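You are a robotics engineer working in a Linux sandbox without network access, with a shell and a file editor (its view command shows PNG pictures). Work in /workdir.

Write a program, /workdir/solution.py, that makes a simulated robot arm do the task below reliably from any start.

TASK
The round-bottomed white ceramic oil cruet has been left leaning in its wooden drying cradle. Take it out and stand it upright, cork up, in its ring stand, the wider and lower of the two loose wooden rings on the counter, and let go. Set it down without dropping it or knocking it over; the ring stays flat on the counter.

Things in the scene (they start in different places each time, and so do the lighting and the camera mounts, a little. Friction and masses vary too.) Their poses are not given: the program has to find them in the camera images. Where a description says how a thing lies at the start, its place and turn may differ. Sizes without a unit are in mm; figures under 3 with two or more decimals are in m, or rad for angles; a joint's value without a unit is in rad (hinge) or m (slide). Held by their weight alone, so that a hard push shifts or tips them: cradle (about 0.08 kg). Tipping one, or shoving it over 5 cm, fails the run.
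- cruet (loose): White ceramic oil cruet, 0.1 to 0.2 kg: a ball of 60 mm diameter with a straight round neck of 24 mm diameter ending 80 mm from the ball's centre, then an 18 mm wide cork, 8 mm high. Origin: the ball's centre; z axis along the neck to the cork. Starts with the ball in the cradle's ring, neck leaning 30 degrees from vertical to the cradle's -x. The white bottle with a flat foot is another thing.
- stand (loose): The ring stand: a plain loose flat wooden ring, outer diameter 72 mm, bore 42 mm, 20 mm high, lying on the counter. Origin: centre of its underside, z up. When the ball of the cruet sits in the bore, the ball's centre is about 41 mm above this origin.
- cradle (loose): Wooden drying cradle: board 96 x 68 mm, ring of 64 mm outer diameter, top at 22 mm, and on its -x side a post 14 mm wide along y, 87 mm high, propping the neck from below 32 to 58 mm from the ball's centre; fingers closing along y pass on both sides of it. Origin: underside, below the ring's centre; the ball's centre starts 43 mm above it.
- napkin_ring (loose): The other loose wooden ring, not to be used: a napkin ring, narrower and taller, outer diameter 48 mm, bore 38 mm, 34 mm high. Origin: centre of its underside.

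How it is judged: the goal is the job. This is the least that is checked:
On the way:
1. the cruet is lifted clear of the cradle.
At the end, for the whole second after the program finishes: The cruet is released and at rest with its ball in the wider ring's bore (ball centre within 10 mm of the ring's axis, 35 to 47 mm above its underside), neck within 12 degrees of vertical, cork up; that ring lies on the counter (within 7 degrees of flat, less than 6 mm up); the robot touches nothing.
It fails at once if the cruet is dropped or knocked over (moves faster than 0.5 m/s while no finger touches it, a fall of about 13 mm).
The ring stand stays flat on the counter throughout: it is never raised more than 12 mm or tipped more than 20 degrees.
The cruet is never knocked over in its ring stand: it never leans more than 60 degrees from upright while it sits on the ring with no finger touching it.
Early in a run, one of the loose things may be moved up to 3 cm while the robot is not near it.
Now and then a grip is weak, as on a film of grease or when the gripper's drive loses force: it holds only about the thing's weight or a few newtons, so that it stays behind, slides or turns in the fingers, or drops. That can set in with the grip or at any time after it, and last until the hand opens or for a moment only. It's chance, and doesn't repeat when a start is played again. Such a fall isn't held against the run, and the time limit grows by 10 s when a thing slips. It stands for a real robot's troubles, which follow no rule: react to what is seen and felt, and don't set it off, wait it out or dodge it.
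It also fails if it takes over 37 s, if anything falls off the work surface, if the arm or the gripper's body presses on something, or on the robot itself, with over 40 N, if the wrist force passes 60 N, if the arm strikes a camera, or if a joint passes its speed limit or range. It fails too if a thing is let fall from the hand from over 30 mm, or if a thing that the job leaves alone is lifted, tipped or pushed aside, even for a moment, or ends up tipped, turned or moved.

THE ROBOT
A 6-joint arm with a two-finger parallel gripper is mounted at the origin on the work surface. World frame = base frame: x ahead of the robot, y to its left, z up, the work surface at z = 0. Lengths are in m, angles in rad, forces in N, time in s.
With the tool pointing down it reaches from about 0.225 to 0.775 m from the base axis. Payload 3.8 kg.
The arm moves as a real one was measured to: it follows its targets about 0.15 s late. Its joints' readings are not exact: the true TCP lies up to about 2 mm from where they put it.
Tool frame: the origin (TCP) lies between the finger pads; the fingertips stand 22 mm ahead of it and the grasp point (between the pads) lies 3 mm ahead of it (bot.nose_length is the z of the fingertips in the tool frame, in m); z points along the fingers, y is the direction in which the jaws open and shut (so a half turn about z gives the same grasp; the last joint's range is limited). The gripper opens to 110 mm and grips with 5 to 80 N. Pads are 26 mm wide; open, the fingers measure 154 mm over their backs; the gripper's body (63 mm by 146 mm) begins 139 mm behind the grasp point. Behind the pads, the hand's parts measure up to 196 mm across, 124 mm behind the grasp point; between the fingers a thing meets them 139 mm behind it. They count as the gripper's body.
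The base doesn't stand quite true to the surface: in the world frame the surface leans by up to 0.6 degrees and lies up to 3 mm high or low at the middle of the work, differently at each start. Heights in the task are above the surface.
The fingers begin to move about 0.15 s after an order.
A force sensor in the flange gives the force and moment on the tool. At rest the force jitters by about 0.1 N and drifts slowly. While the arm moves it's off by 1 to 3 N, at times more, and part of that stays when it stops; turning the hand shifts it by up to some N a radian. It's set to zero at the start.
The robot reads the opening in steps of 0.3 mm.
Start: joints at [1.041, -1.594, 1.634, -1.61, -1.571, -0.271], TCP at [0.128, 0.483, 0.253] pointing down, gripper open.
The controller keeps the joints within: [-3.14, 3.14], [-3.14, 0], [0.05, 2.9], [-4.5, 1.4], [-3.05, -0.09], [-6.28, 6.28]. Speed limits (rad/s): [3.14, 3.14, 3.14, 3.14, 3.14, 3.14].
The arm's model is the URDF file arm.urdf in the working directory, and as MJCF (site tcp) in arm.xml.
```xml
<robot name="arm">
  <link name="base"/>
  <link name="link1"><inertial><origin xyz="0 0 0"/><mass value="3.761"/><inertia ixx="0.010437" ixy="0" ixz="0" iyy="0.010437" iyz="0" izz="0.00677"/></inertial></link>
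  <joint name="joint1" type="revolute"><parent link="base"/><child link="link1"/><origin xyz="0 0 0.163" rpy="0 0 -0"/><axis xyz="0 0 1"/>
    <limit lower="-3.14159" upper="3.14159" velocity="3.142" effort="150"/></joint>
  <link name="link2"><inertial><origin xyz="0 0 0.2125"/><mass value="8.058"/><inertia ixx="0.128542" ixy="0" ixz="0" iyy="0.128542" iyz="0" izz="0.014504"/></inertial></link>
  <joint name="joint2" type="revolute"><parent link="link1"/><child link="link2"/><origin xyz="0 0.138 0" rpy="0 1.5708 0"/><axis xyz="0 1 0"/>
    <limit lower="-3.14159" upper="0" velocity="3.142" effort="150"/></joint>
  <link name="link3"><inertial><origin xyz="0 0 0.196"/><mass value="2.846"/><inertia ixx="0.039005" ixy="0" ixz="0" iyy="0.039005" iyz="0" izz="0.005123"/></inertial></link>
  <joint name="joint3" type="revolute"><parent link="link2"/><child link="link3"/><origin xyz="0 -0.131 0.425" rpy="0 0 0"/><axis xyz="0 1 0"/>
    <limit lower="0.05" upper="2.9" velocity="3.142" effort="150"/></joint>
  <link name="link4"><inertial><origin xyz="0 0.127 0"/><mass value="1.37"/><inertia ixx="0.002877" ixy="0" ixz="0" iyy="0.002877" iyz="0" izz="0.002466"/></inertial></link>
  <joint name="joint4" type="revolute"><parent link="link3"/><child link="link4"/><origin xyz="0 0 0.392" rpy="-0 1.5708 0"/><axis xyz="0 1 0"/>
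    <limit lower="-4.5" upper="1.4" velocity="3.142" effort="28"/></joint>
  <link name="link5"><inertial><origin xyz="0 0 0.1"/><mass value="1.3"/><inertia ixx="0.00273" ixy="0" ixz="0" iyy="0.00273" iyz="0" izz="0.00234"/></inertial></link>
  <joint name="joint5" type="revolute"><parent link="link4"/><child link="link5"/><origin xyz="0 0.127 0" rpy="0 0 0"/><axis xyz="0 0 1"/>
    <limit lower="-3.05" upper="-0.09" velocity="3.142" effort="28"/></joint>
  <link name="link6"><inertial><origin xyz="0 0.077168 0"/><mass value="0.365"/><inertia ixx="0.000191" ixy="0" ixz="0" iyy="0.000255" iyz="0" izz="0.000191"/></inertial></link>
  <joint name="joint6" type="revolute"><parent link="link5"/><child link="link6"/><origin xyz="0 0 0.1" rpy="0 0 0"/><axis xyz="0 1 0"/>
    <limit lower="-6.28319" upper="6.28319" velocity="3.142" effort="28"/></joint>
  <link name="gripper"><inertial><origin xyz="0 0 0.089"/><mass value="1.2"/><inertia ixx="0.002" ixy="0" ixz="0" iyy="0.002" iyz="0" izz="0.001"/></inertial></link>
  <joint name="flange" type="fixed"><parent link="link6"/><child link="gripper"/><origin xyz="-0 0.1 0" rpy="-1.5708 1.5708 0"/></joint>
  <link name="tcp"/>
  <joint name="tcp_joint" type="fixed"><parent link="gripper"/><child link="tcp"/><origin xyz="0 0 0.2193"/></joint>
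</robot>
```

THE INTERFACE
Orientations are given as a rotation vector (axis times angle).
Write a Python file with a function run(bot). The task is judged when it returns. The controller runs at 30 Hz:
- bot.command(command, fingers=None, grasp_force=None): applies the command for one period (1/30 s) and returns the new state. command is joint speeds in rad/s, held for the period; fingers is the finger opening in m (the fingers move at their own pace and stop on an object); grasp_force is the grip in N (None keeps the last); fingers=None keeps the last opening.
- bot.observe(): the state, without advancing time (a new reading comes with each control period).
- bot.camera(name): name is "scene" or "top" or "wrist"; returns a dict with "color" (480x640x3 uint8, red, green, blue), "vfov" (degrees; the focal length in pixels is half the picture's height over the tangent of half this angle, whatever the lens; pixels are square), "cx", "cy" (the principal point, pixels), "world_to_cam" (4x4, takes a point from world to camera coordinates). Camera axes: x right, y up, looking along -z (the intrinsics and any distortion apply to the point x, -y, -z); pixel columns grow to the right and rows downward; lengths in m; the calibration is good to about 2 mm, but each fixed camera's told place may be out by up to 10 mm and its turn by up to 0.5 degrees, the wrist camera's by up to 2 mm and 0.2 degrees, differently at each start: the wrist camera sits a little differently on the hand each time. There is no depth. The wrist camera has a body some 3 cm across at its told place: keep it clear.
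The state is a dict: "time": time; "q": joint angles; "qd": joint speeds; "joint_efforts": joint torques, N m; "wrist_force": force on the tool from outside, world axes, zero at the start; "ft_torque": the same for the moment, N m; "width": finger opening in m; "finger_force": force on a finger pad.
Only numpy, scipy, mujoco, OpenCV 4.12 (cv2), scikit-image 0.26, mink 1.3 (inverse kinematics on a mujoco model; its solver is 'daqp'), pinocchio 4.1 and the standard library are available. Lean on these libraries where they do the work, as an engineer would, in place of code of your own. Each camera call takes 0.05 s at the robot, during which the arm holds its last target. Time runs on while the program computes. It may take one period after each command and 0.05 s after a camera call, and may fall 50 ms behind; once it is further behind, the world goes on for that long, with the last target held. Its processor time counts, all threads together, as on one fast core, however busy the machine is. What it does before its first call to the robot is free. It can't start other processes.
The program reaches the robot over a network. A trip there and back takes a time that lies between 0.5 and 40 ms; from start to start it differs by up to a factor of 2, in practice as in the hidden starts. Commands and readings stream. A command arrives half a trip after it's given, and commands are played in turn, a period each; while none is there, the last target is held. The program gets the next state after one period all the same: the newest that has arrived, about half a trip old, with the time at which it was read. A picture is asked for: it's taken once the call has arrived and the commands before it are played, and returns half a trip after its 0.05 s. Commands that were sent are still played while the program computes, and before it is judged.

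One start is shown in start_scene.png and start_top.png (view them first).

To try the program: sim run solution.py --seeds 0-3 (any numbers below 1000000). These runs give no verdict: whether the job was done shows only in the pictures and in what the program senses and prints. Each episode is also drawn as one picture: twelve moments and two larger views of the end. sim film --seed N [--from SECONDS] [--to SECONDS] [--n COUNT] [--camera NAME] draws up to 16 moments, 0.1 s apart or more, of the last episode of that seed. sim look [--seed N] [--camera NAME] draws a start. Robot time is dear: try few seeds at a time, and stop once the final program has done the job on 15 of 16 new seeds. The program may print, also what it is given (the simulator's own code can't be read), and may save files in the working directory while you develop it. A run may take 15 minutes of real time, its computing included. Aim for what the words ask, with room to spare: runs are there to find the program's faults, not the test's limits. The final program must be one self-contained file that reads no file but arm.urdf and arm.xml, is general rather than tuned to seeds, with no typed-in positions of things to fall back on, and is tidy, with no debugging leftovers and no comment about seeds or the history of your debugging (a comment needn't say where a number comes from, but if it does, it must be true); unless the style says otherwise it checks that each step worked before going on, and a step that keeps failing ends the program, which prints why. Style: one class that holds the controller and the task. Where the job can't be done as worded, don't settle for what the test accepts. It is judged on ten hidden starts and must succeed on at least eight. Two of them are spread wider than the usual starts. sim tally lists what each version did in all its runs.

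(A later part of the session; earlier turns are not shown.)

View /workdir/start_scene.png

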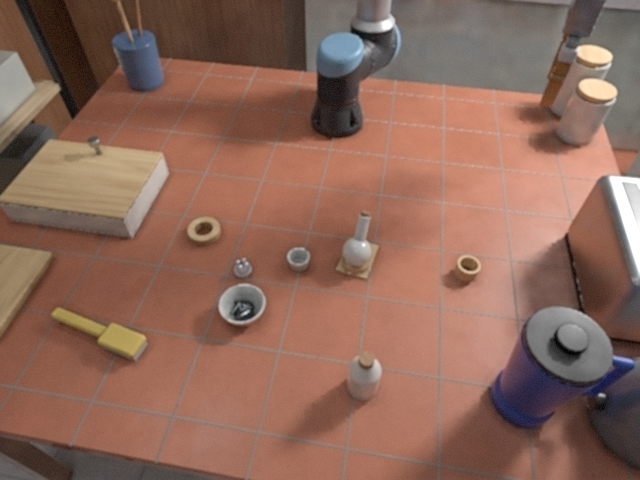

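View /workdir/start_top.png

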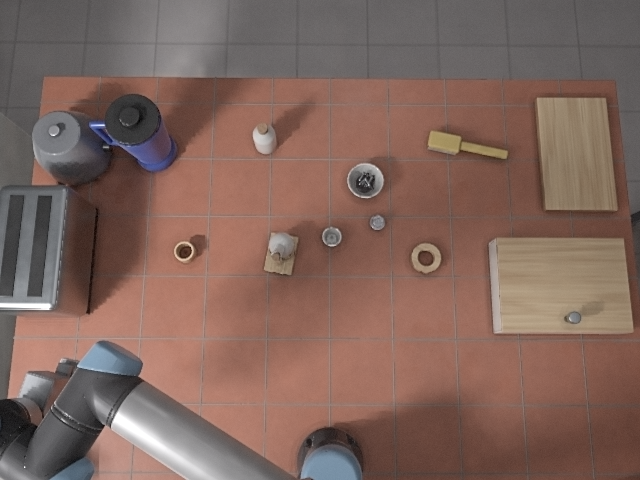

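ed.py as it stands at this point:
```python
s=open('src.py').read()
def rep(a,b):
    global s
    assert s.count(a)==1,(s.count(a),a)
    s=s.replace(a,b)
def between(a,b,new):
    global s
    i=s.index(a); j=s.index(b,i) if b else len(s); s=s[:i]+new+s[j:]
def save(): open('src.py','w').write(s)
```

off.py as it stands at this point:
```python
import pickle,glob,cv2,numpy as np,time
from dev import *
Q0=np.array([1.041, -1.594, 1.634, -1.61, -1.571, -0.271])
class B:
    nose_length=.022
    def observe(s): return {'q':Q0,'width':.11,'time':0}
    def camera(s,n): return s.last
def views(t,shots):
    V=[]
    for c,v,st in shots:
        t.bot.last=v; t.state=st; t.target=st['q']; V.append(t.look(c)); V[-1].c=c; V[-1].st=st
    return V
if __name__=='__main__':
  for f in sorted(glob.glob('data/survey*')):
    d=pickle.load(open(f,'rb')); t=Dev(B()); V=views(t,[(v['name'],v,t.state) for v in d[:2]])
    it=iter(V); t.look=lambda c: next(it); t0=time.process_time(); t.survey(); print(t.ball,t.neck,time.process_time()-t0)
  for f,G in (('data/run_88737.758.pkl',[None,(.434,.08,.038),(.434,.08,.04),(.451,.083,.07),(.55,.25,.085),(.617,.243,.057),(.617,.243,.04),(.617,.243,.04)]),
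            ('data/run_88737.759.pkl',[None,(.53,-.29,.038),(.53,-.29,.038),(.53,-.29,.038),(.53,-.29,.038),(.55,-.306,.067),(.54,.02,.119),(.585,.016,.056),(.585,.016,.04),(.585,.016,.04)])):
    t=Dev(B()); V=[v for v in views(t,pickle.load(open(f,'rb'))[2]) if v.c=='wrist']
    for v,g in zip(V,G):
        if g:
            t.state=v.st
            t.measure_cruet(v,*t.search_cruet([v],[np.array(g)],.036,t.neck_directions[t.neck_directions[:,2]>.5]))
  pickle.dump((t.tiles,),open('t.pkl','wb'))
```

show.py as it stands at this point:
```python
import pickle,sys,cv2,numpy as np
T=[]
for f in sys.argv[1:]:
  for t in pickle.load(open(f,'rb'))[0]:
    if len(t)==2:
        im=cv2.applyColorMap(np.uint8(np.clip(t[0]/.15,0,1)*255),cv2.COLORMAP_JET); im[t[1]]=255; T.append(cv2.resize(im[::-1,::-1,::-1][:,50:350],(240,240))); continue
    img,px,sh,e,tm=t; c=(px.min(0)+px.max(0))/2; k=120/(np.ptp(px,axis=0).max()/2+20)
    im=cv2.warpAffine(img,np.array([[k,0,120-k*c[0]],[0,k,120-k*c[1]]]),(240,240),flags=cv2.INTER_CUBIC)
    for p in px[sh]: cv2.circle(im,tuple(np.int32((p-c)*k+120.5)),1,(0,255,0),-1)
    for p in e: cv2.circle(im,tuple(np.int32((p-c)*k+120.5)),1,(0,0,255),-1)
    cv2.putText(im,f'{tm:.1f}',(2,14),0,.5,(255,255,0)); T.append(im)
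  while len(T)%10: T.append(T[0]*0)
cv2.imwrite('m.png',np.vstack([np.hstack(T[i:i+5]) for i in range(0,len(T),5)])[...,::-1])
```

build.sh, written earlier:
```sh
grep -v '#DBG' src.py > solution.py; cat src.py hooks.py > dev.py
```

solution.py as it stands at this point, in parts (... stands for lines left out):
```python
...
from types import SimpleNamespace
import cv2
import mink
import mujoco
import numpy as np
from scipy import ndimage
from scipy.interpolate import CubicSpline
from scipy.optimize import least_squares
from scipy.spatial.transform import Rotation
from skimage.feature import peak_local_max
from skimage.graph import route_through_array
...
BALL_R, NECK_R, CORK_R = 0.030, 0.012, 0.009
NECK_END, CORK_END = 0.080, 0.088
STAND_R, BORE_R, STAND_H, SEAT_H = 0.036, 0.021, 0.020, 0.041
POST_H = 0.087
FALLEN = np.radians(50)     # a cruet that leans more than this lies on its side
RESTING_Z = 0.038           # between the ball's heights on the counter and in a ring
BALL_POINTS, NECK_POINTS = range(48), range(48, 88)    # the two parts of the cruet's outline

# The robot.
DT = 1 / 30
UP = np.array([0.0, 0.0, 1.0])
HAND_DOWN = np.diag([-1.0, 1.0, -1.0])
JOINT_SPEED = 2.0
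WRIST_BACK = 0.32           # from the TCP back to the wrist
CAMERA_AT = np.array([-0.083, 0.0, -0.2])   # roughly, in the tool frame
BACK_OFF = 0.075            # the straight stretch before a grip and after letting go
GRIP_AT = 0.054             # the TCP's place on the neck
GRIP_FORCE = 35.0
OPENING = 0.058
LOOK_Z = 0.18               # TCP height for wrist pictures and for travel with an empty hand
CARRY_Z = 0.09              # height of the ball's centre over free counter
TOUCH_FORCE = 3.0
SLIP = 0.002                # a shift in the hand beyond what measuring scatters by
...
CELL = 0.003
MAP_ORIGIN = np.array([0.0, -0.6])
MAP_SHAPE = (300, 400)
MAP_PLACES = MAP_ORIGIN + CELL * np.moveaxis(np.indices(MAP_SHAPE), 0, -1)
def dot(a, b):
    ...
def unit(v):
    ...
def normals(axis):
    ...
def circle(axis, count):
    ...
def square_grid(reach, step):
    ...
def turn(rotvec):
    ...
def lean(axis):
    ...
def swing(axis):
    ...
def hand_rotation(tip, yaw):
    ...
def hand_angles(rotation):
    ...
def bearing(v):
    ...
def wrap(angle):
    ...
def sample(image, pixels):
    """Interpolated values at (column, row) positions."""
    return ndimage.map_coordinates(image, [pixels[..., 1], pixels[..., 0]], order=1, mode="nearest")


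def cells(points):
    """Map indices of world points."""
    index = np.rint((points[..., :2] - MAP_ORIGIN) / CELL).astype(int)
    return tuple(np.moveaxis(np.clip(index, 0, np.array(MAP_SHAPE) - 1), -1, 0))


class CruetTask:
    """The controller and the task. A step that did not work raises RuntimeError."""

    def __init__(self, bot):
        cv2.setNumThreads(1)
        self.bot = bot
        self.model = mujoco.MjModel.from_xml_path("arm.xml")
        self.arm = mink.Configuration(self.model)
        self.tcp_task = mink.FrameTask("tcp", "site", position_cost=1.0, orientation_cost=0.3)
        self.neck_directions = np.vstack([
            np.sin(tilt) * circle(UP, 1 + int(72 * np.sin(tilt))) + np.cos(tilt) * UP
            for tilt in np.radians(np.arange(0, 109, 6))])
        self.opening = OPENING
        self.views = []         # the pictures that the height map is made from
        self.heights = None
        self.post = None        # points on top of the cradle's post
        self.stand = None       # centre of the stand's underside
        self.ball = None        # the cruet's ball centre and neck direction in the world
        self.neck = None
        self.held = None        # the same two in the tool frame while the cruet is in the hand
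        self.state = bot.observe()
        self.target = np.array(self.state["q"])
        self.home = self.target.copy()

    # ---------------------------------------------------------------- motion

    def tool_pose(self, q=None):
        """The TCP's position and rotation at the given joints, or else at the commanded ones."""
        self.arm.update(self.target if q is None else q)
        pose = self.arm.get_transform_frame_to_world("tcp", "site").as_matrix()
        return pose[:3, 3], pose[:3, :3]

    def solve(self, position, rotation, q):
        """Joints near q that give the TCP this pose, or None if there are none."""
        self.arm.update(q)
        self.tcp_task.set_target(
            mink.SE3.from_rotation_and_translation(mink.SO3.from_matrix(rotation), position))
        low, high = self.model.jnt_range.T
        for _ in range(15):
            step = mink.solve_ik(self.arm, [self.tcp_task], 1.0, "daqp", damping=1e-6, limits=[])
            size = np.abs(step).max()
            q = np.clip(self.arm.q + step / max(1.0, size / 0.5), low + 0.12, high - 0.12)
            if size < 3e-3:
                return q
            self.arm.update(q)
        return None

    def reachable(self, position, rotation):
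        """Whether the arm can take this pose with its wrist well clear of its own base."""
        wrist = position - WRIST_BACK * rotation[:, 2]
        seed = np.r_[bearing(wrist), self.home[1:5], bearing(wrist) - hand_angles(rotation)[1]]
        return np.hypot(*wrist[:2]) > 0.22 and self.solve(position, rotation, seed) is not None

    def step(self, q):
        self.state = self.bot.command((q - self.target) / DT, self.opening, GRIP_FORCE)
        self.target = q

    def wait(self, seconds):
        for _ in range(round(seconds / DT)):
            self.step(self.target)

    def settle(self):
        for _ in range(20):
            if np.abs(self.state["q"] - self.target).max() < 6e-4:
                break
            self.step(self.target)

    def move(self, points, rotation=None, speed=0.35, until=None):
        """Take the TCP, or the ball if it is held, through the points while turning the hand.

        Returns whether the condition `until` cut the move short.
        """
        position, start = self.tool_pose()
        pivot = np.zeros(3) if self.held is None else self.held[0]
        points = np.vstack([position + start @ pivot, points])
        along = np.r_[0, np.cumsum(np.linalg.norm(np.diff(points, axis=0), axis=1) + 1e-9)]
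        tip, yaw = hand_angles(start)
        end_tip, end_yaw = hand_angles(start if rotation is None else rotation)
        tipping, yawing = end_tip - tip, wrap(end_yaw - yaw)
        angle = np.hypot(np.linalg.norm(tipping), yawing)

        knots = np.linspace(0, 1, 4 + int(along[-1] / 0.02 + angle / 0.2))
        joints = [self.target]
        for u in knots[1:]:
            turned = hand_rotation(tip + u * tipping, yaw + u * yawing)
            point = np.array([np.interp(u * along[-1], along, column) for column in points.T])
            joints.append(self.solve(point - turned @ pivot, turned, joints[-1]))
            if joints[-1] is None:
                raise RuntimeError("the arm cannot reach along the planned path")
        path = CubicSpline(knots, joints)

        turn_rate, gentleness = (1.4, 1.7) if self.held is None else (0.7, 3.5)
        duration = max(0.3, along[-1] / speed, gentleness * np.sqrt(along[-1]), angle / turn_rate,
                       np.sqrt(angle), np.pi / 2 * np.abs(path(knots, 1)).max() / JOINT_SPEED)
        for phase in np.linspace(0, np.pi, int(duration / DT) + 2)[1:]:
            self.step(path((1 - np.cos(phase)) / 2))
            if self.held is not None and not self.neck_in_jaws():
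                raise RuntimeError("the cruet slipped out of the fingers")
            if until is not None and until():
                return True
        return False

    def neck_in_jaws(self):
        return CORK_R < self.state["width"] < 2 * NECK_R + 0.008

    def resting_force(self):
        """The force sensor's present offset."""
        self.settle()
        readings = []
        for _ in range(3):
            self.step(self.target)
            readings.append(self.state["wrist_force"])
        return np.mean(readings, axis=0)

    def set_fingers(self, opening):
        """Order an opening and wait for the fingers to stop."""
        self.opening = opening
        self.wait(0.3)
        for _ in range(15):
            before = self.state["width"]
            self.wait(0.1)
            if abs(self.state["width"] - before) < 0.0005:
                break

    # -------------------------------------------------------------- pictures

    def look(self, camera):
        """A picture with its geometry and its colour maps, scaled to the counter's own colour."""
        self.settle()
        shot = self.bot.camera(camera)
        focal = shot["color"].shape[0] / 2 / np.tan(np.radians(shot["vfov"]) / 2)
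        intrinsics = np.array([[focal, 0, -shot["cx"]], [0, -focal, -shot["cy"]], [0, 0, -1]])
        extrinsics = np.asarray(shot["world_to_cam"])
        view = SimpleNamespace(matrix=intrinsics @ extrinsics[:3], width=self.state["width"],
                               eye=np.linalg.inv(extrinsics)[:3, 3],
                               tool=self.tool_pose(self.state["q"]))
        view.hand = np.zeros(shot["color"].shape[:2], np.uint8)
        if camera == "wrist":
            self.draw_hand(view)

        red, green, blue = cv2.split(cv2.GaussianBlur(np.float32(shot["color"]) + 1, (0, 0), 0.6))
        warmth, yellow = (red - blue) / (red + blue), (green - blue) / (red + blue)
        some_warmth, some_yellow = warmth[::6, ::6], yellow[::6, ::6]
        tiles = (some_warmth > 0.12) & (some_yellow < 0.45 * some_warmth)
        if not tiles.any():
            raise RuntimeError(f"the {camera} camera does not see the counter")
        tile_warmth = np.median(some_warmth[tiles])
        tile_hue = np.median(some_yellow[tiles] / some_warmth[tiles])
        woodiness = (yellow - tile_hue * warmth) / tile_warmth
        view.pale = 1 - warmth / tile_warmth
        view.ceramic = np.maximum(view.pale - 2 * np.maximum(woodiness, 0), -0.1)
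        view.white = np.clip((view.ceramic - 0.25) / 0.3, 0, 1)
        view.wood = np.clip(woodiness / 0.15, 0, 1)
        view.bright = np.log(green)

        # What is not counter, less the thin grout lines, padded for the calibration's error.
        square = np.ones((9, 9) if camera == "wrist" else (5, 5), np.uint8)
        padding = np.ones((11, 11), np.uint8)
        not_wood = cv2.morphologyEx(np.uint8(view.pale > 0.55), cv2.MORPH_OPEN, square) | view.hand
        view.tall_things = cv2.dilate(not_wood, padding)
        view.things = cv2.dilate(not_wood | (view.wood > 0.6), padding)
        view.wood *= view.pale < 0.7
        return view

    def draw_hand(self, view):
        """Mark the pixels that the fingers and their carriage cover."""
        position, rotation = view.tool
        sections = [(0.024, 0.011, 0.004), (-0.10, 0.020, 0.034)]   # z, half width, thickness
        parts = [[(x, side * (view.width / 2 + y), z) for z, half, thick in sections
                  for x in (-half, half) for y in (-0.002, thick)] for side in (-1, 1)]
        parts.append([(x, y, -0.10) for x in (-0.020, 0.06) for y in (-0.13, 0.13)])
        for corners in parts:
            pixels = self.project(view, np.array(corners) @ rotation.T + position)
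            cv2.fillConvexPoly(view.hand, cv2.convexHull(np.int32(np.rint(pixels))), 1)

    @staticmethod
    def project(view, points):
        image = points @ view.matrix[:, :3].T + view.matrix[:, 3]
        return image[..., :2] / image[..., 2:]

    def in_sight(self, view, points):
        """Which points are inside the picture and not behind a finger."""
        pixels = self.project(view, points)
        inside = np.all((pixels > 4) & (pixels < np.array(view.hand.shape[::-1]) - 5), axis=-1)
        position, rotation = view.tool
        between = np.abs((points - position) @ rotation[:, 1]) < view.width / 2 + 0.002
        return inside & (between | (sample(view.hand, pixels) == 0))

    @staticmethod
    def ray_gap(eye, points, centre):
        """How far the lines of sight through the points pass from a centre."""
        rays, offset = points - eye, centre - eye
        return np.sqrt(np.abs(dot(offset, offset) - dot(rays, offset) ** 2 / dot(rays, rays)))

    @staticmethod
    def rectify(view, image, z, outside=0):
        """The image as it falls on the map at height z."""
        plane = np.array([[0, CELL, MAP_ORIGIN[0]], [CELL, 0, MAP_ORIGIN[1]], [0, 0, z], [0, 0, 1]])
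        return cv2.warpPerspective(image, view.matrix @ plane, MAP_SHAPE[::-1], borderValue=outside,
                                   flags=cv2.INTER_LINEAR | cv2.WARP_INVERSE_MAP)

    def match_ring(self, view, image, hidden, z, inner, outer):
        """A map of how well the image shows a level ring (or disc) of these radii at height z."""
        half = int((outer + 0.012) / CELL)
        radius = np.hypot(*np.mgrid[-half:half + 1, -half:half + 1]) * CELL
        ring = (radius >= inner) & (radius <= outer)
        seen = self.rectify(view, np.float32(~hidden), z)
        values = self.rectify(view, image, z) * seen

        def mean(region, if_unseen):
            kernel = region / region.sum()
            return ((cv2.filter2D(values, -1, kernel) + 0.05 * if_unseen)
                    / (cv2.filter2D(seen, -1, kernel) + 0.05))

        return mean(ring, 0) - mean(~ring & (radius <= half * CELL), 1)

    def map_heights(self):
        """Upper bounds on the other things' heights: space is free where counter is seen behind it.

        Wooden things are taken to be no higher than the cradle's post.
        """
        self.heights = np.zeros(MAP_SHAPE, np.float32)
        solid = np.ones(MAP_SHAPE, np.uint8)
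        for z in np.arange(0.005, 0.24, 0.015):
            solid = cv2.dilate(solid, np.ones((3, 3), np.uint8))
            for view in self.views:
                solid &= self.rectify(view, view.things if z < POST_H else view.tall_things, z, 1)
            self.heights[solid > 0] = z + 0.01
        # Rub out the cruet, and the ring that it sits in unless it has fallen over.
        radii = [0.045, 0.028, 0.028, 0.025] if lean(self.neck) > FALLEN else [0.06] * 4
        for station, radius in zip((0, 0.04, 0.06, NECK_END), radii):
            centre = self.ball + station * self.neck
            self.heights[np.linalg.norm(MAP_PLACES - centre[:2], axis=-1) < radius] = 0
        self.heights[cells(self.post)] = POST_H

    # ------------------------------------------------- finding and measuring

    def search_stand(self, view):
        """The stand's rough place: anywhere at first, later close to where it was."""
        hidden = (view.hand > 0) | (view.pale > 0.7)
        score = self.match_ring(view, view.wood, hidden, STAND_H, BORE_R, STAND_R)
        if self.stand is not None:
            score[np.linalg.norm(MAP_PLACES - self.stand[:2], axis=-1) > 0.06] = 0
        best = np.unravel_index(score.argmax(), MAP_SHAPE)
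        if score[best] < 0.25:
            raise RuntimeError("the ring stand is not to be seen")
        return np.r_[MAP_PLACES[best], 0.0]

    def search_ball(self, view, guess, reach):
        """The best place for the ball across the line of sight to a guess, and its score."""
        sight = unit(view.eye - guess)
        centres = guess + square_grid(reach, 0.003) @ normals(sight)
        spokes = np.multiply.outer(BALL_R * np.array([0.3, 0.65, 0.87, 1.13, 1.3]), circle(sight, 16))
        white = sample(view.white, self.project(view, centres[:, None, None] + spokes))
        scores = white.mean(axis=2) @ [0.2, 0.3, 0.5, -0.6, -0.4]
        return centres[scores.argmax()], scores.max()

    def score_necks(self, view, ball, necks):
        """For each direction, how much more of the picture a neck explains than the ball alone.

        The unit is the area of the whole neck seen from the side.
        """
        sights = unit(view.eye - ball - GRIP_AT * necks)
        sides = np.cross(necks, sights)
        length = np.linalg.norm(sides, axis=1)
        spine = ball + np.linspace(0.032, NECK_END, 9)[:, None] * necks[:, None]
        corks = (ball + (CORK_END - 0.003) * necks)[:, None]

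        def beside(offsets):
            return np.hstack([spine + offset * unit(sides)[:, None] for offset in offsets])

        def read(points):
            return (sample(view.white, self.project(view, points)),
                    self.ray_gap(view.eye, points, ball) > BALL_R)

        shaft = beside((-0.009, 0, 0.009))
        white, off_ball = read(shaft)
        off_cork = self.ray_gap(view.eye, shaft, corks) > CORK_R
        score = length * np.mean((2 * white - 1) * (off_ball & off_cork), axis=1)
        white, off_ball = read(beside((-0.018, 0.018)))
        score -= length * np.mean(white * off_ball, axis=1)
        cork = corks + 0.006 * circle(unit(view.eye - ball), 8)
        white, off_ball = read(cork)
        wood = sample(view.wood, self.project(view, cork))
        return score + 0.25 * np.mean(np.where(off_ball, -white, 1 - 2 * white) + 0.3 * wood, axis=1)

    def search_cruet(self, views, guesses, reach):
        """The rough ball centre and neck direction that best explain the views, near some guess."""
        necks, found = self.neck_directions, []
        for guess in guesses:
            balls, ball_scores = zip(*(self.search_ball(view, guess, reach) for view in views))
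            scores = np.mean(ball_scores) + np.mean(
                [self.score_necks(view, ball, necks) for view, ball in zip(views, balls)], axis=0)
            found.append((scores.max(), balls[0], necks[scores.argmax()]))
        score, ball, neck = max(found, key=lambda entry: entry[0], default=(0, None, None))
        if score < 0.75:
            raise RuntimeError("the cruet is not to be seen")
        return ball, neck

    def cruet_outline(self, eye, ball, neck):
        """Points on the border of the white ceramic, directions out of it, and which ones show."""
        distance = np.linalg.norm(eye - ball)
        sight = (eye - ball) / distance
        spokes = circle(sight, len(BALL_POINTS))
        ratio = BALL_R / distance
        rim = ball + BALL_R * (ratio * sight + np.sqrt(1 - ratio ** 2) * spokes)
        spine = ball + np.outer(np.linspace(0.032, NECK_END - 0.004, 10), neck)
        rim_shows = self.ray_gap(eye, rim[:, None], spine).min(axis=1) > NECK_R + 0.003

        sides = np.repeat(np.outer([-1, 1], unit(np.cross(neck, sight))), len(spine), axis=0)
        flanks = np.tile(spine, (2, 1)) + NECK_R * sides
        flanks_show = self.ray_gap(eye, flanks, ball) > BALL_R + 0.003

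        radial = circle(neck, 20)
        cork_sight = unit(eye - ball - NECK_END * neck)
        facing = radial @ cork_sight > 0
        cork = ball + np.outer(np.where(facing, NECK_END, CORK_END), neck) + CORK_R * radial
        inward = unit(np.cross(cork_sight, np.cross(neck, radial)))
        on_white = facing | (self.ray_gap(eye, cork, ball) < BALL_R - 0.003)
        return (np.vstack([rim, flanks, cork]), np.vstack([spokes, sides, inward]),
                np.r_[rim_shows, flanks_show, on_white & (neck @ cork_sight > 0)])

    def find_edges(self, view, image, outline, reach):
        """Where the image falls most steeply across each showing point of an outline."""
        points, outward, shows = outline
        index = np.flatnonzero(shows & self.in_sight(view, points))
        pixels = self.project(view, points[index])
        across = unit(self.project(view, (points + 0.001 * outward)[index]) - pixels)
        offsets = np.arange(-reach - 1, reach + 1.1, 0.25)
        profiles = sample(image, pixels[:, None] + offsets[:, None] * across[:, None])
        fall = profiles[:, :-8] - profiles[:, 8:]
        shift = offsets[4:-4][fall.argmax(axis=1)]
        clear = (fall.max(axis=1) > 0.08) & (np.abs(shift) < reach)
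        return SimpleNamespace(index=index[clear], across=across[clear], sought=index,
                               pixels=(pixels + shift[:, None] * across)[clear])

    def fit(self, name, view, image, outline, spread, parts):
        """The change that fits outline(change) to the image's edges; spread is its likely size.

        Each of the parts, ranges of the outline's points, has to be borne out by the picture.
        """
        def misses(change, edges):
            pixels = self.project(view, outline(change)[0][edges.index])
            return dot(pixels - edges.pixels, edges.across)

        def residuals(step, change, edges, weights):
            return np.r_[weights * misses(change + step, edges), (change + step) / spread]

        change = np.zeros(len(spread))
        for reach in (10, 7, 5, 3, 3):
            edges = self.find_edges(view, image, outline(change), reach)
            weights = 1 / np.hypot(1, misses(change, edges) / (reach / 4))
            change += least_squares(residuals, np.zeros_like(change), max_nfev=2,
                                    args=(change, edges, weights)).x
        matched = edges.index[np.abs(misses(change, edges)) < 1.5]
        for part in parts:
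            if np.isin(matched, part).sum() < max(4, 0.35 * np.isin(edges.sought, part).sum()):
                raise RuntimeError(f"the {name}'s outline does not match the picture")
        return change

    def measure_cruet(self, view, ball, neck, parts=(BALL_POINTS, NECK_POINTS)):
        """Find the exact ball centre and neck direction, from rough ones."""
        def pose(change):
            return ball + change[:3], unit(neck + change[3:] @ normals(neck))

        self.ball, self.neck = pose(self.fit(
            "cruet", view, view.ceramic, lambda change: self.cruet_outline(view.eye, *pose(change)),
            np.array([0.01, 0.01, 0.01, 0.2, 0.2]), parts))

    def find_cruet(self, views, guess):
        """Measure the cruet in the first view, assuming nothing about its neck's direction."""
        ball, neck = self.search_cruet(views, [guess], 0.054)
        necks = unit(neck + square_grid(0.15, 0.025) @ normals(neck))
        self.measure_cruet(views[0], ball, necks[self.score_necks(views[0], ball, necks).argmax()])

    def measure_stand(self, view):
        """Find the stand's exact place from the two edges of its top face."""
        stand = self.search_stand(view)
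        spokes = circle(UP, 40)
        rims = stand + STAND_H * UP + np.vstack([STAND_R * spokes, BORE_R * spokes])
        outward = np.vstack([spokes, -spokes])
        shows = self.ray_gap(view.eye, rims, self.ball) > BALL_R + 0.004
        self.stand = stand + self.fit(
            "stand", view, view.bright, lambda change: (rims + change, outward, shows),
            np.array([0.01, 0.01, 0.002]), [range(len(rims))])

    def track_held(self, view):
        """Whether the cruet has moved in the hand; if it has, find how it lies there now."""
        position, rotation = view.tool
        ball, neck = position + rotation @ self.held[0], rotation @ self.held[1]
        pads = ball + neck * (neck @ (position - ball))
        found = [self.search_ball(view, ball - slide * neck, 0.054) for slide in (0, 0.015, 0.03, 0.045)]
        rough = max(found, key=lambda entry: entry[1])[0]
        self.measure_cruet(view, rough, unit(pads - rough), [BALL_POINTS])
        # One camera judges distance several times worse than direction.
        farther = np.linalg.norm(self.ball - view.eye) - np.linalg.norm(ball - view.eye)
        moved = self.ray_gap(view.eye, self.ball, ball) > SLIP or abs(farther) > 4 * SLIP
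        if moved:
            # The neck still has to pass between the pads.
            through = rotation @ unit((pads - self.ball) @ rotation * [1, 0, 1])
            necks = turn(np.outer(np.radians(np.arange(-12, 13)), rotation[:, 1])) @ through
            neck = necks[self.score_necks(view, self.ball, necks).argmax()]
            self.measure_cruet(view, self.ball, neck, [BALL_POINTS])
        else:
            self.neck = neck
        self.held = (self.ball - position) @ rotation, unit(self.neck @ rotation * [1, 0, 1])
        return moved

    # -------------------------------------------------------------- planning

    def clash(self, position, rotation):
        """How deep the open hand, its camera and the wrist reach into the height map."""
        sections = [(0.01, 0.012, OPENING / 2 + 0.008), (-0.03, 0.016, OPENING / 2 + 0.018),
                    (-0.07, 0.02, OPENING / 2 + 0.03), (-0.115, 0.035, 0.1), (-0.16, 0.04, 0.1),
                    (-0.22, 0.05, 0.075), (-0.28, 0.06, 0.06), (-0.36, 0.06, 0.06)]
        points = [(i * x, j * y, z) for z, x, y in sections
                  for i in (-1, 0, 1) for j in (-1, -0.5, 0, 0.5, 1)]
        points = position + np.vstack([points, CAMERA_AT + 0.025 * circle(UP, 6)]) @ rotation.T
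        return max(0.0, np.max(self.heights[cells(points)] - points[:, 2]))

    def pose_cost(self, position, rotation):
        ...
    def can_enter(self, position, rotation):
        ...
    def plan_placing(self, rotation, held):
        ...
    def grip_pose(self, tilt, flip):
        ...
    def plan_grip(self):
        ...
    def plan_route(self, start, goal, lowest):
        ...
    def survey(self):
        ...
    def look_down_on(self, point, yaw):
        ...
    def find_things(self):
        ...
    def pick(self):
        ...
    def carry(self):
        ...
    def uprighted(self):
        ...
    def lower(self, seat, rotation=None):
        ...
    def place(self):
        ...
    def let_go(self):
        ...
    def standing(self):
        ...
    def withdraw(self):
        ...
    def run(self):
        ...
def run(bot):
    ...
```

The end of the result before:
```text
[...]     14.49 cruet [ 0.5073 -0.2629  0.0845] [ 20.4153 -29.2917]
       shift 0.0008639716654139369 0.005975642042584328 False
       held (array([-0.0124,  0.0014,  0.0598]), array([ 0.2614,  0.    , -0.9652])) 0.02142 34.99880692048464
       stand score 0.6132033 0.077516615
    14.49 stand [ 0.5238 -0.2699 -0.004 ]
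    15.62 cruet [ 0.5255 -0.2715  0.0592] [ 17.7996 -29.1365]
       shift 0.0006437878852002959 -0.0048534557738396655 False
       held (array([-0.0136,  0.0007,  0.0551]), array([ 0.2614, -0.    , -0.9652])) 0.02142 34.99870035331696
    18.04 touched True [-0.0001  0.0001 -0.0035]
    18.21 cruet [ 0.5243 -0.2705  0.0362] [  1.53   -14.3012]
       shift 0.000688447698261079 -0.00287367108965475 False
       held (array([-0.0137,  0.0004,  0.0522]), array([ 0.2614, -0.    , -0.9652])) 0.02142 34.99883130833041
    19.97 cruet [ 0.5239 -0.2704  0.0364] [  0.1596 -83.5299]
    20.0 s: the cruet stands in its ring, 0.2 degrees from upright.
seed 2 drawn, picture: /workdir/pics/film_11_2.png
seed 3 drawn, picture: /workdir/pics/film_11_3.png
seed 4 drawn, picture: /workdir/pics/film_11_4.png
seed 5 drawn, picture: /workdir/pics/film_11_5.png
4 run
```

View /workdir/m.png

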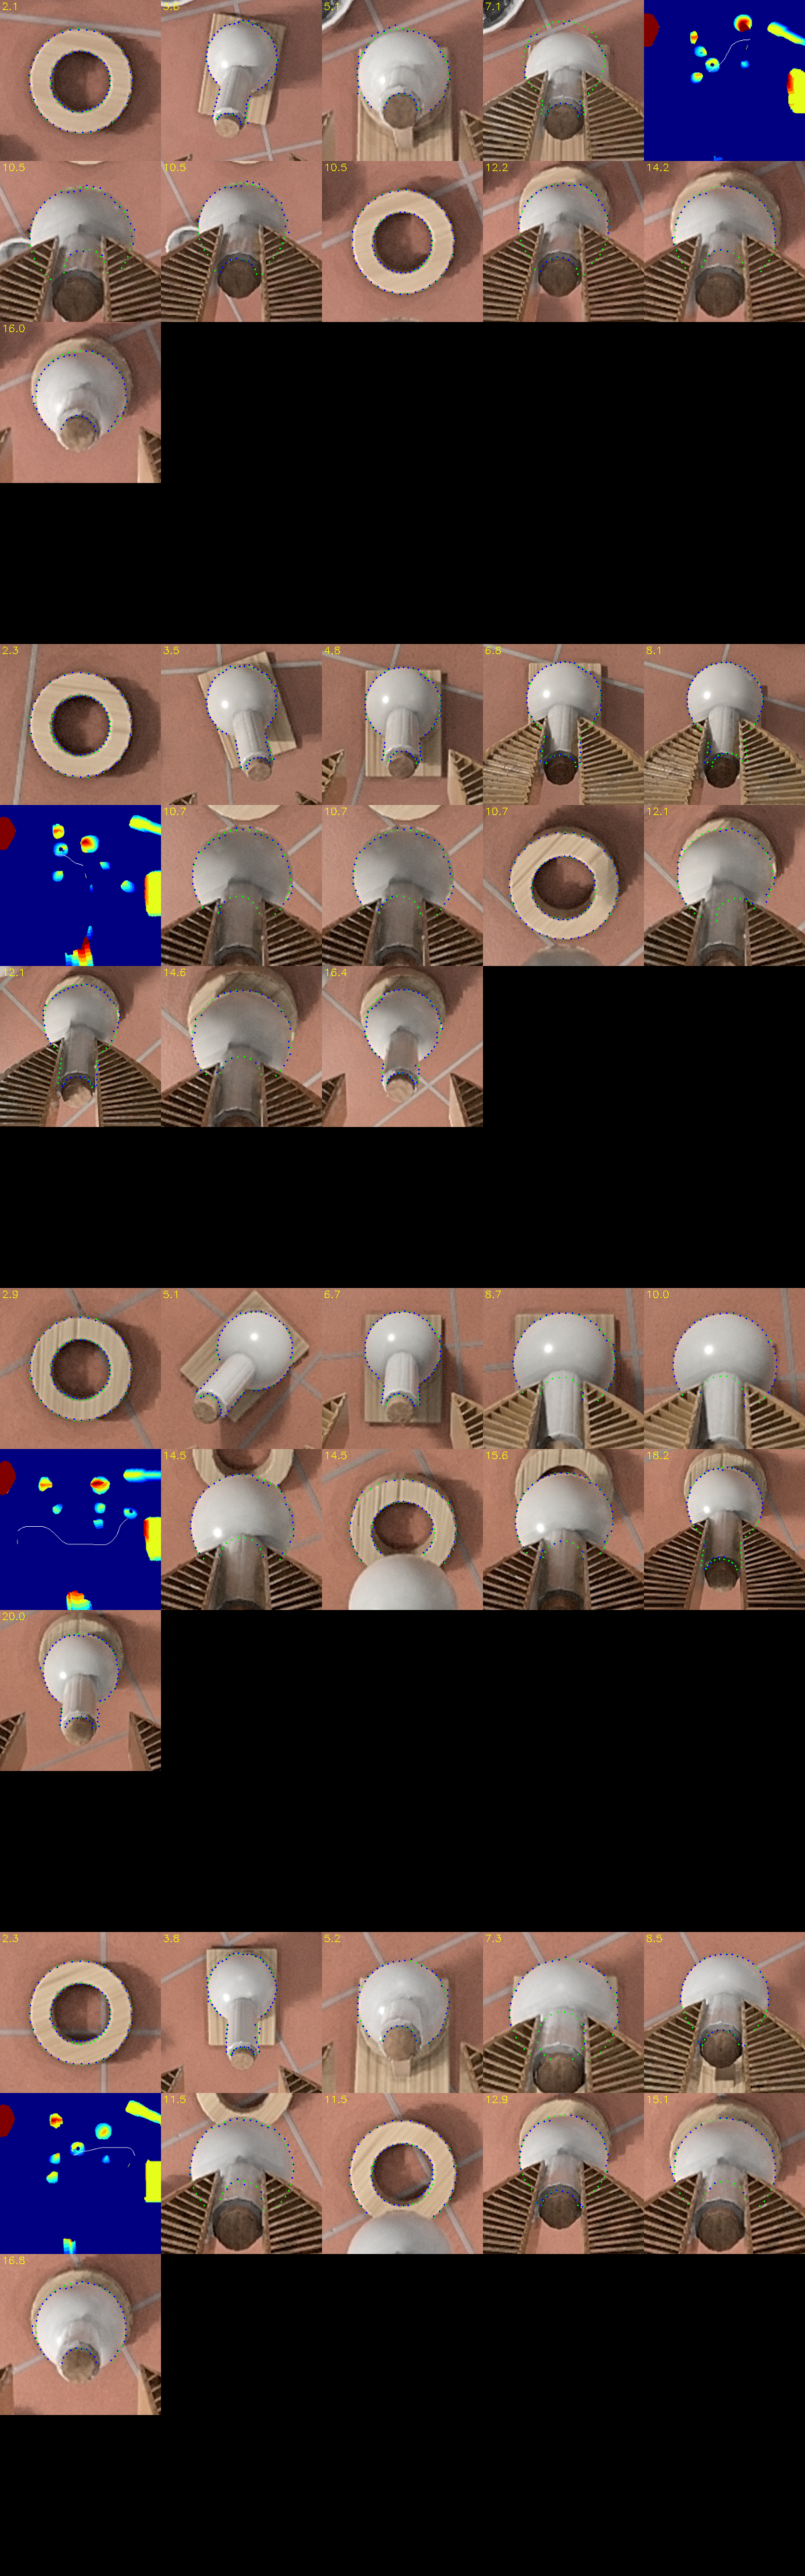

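```bash
cd /workdir; python - <<'E'
from ed import *
between("    def track_held","    # -------------------------------------------------------------- planning",'''    def score_held(self, view, balls, necks):
        """For each pose between the jaws, how well the view shows the ball's rim and the cork."""
        def disc(axes, count):
            level, upright = circle(UP, count).T[:2, :, None]
            jaw = view.tool[1][:, 1]
            return level * jaw + upright * unit(np.cross(axes, jaw))[:, None]

        def read(image, points):
            return sample(image, self.project(view, points))

        def contrast(image, centres, spokes, radius, margin):
            return (read(image, centres + (radius - margin) * spokes)
                    - read(image, centres + (radius + margin) * spokes))

        rim = balls[:, None], disc(view.eye - balls, 24), BALL_R, 0.002
        strength = contrast(view.ceramic, *rim) + np.abs(contrast(view.bright, *rim))
        shows = read(view.hand, rim[0] + BALL_R * rim[1]) == 0
        score = 4 * np.sum(np.clip(strength, 0, 0.7) * shows, axis=1) / (shows.sum(axis=1) + 2)

        top = (balls + CORK_END * necks)[:, None], disc(necks, 12), CORK_R, 0.0012
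        strength = np.abs(contrast(view.bright, *top)) + 0.5 * np.abs(contrast(view.wood, *top))
        score += 2 * np.minimum(strength, 0.5).mean(axis=1)

        cork = top[0] + 0.006 * top[1]
        sights = unit(view.eye - balls - NECK_END * necks)
        near_side = balls + NECK_R * unit(sights - dot(sights, necks)[:, None] * necks)
        collar = near_side[:, None] + np.linspace(0.06, NECK_END - 0.002, 4)[:, None] * necks[:, None]
        return (score + read(view.ceramic, collar).mean(axis=1)
                + np.mean(0.5 * read(view.wood, cork) - read(view.ceramic, cork), axis=1))

    def track_held(self, view):
        """Find how the cruet lies in the hand; returns whether it has slid or turned there."""
        position, rotation = view.tool
        ball, neck = self.held
        station = -ball @ neck

        def best(*ranges):
            changes = np.stack(np.meshgrid(*ranges), axis=-1).reshape(-1, len(ranges))
            slide, angle, sideways, across = changes.T[:, :, None]
            necks = turn(angle * JAW) @ neck
            balls = (ball + station * neck - (station + slide) * necks
                     + sideways * np.cross(necks, JAW) + across * JAW)
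            scores = self.score_held(view, position + balls @ rotation.T, necks @ rotation.T)
            # A turn about another point of the pads shows as a sideways shift.
            index = np.argmax(scores - 0.03 * (sideways / (0.001 + 0.015 * np.abs(angle)))[:, 0] ** 2)
            return scores[index], changes[index], (balls[index], necks[index])

        stations = np.arange(0.044, CORK_END + self.bot.nose_length, 0.002)
        slide, angle = best(stations - station, np.radians(np.arange(-70, 71, 2)), 0, 0)[1][:2]
        steps = np.arange(-2, 3)
        score, change, held = best(slide + 0.0015 * steps, angle + 0.015 * steps,
                                   (0.001 + 0.003 * abs(angle)) * steps, 0.001 * steps)
        print(f"{self.state['time']:.2f} held {score:.2f}", change, held, self.state['width'], round(self.state['finger_force'])) #DBG
        self.dbg(view, self.cruet_outline(view.eye, position + rotation @ held[0], rotation @ held[1]), SimpleNamespace(pixels=self.project(view, position + (held[0] + CORK_END * held[1] + CORK_R * circle(-held[1], 16)) @ rotation.T))) #DBG
        if score < 1.5:
            raise RuntimeError("the cruet is not to be seen in the hand")
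        self.held = held
        self.ball, self.neck = position + rotation @ held[0], rotation @ held[1]
        return abs(change[0]) > 0.005 or abs(change[1]) > np.radians(5)

''')
between("SLIP = ","\n# The map","")
rep("HAND_DOWN =","JAW = np.array([0.0, 1.0, 0.0])             # the direction of closing, in the tool frame\nHAND_DOWN =")
rep("def measure_cruet(self, view, ball, neck, parts=(BALL_POINTS, NECK_POINTS)):","def measure_cruet(self, view, ball, neck):")
rep("0.2, 0.2]), parts))","0.2, 0.2]), [BALL_POINTS, NECK_POINTS]))")
between("        sections = [(0.01, 0.012","        points = position + np.vstack",'''        fingers = [(0.012, 0.01, 0.006), (-0.015, 0.013, 0.013), (-0.045, 0.016, 0.02),
                   (-0.08, 0.02, 0.03)]                                 # z, half width, thickness
        body = [(-0.115, 0.035, 0.1), (-0.16, 0.04, 0.1), (-0.22, 0.05, 0.075),
                (-0.28, 0.06, 0.06), (-0.36, 0.06, 0.06)]               # z, half sizes along x and y
        points = [(i * x, side * (OPENING / 2 + y), z) for z, x, thick in fingers
                  for i in (-1, 0, 1) for y in (0, thick) for side in (-1, 1)]
        points += [(i * x, j * y, z) for z, x, y in body for i, j in square_grid(1, 0.5)]
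''')
rep('''    return ndimage.map_coordinates(image, [pixels[..., 1], pixels[..., 0]], order=1, mode="nearest")''','''    grid = np.float32(pixels).reshape(len(pixels), -1, 2) if pixels.size else np.zeros((1, 1, 2), "f")
    values = cv2.remap(image, grid, None, cv2.INTER_LINEAR, borderMode=cv2.BORDER_REPLICATE)
    return np.resize(values, pixels.shape[:-1])''')
save()
E
sh build.sh; cat > off2.py <<'E'
from off import *
import sys,io,contextlib
rng=np.random.default_rng(0); T=[]
for f,b,n in (('836',(.0003,0,.054),0),('759',(-.0145,0,.052),.2685),('708',(0,0,.054),-.014),('814',(-.014,0,.052),.2614),('old',(-.0277,0,.0464),.5113)):
    t=Dev(B()); V=[v for v in views(t,pickle.load(open(f'data/run_16173.{f}.pkl' if f!='old' else 'old/run_88737.759.pkl','rb'))[2]) if v.c=='wrist' and v.width<.03]
    b=np.array(b); n=np.array([n,0,-np.sqrt(1-n*n)]); t.held=(b,n); print(f)
    for v in V:
        t.state=v.st; t0=time.process_time(); t.track_held(v); t1=time.process_time()-t0
    T+=t.tiles[:]; E=[]; b,n=t.held
    for v in V:
      for k in range(4):
        n2=turn(JAW*rng.uniform(-.7,.7))@n; pv=b+n*(.054+rng.uniform(-.008,.008)); t.held=(pv-n2*rng.uniform(.05,.08),n2)
        with contextlib.redirect_stdout(io.StringIO()): t.track_held(v)
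        E.append((np.linalg.norm(t.held[0]-b)*1e3,np.degrees(np.linalg.norm(t.held[1]-n))))
    print(t1,np.array(E).T.round(1)); t.tiles.clear()
pickle.dump((T,),open('t.pkl','wb'))
E
python off2.py; python show.py t.pkl
```

View /workdir/m.png

```text
836
7.28 held 4.56 [ 0.003   0.0499 -0.0011  0.    ] (array([0.002, 0.   , 0.057]), array([-0.0499,  0.    , -0.9988])) 0.02142 35
8.51 held 4.49 [ 0.002  -0.0349  0.      0.001 ] (array([0.0001, 0.001 , 0.059 ]), array([-0.015 ,  0.    , -0.9999])) 0.02142 35
11.53 held 4.17 [-0.0015  0.0049  0.      0.    ] (array([0.0003, 0.001 , 0.0575]), array([-0.0199,  0.    , -0.9998])) 0.02142 35
12.86 held 4.23 [ 0.0005  0.015   0.     -0.002 ] (array([ 0.0012, -0.001 ,  0.058 ]), array([-0.0349,  0.    , -0.9994])) 0.02142 35
15.06 held 4.41 [ 0.003 -0.015  0.001  0.002] (array([0.0014, 0.001 , 0.061 ]), array([-0.0199,  0.    , -0.9998])) 0.02142 35
0.019942549999999892 [[ 6.3  4.   2.8  4.2 11.1  4.3  0.8  2.2  3.5  5.7  1.5  5.6  0.5  2.9  2.9 14.4  1.7  1.2  2.8 17. ]
 [ 1.8  0.9  1.4  1.8  1.8  0.3  1.2  2.1  0.4  0.6  0.3  0.9  0.   0.3  0.7  4.7  0.2  0.   0.6  2.9]]
759
6.83 held 4.47 [ 0.0025  0.0349 -0.0011  0.001 ] (array([-0.0143,  0.001 ,  0.0547]), array([ 0.2347,  0.    , -0.9721])) 0.02142 35
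8.06 held 4.41 [-0.0025  0.      0.      0.    ] (array([-0.0138,  0.001 ,  0.0522]), array([ 0.2347,  0.    , -0.9721])) 0.02142 35
10.69 held 3.14 [ 0.0035  0.0649 -0.0011  0.    ] (array([-0.012 ,  0.001 ,  0.0562]), array([ 0.1712,  0.    , -0.9852])) 0.02142 35
12.12 held 3.80 [-0.0044 -0.1445 -0.003   0.    ] (array([-0.0216,  0.001 ,  0.049 ]), array([ 0.3113,  0.    , -0.9503])) 0.02142 35
14.62 held 3.49 [-0.0028  0.1246  0.      0.    ] (array([-0.0146,  0.001 ,  0.0479]), array([ 0.1908,  0.    , -0.9816])) 0.02142 35
0.024956320000000032 [[ 1.5  3.1  4.4  1.1  1.2  0.7  5.9  0.2  2.7  3.4 14.3 13.1  6.8  6.7  6.7  6.7  1.4  0.9  9.9  3. ]
 [ 0.5  0.4  1.   0.4  0.5  0.   1.1  0.2  1.4  1.5  3.4  2.5  2.2  3.9  2.6  6.   1.1  1.3  1.   1.5]]
708
7.06 held 4.39 [0.0025 0.0499 0.     0.    ] (array([0.0029, 0.    , 0.0564]), array([-0.0639,  0.    , -0.998 ])) 0.02142 35
10.53 held 3.53 [ 0.0025 -0.03    0.      0.001 ] (array([0.0012, 0.001 , 0.059 ]), array([-0.0339,  0.    , -0.9994])) 0.02142 35
12.16 held 3.95 [-0.005  0.03  -0.001  0.   ] (array([0.0017, 0.001 , 0.054 ]), array([-0.0639,  0.    , -0.998 ])) 0.02142 35
14.22 held 3.98 [ 0.003 -0.03   0.    -0.001] (array([0.0002, 0.    , 0.0571]), array([-0.0339,  0.    , -0.9994])) 0.02142 35
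0.02374425999999996 [[ 2.7  5.1  7.6  2.8  7.2  3.  10.2  3.3  8.4  7.7  4.7  6.5  6.5  2.8  0.6  0.4]
 [ 1.5  2.1  2.3  1.9  2.8  0.2  4.   0.2  2.5  2.7  1.3  2.2  2.7  0.4  0.2  0.5]]
814
8.73 held 4.53 [ 0.0036 -0.015   0.001   0.001 ] (array([-0.0148,  0.001 ,  0.0556]), array([ 0.2758,  0.    , -0.9612])) 0.02142 35
9.97 held 4.38 [0.     0.0049 0.     0.    ] (array([-0.0146,  0.001 ,  0.0556]), array([ 0.2711,  0.    , -0.9625])) 0.02142 35
14.49 held 3.85 [-0.      0.0199  0.0011  0.    ] (array([-0.0124,  0.001 ,  0.0562]), array([ 0.2519,  0.    , -0.9677])) 0.02142 35
15.62 held 3.90 [ 0.002 -0.015  0.    -0.001] (array([-0.0137,  0.    ,  0.0579]), array([ 0.2664,  0.    , -0.9639])) 0.02142 35
18.21 held 3.95 [-0.0015  0.015   0.      0.001 ] (array([-0.0125,  0.001 ,  0.0567]), array([ 0.2519,  0.    , -0.9677])) 0.02142 35
0.022928719999999903 [[1.  2.  1.9 1.6 2.5 1.  0.3 0.5 1.3 4.7 6.1 2.9 1.3 5.5 5.4 2.4 4.1 4.1 7.1 4.5]
 [0.6 0.3 1.5 1.2 0.1 1.2 0.7 0.9 1.  3.7 3.5 1.1 0.9 2.3 1.9 4.1 3.1 1.5 1.3 3.6]]
old
17.49 held 4.14 [0.002 0.015 0.    0.001] (array([-0.028 ,  0.001 ,  0.0485]), array([ 0.4984,  0.    , -0.867 ])) 0.02142 35
22.48 held 3.77 [0. 0. 0. 0.] (array([-0.028 ,  0.001 ,  0.0485]), array([ 0.4984,  0.    , -0.867 ])) 0.02142 35
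25.04 held 4.49 [ 0.0015 -0.015   0.001   0.001 ] (array([-0.0286,  0.002 ,  0.0499]), array([ 0.5113,  0.    , -0.8594])) 0.02142 35
27.68 held 4.54 [ 0.0005 -0.015   0.001   0.    ] (array([-0.0288,  0.002 ,  0.0504]), array([ 0.5241,  0.    , -0.8516])) 0.02142 35
0.02186459999999979 [[1.1 2.5 2.  2.2 8.3 1.6 1.9 4.2 1.6 0.9 0.9 0.3 0.9 1.2 1.3 0.8]
 [1.1 0.8 1.3 1.9 4.8 0.5 1.3 6.  1.6 0.2 0.7 0.  0.2 0.6 0.7 0.3]]
```

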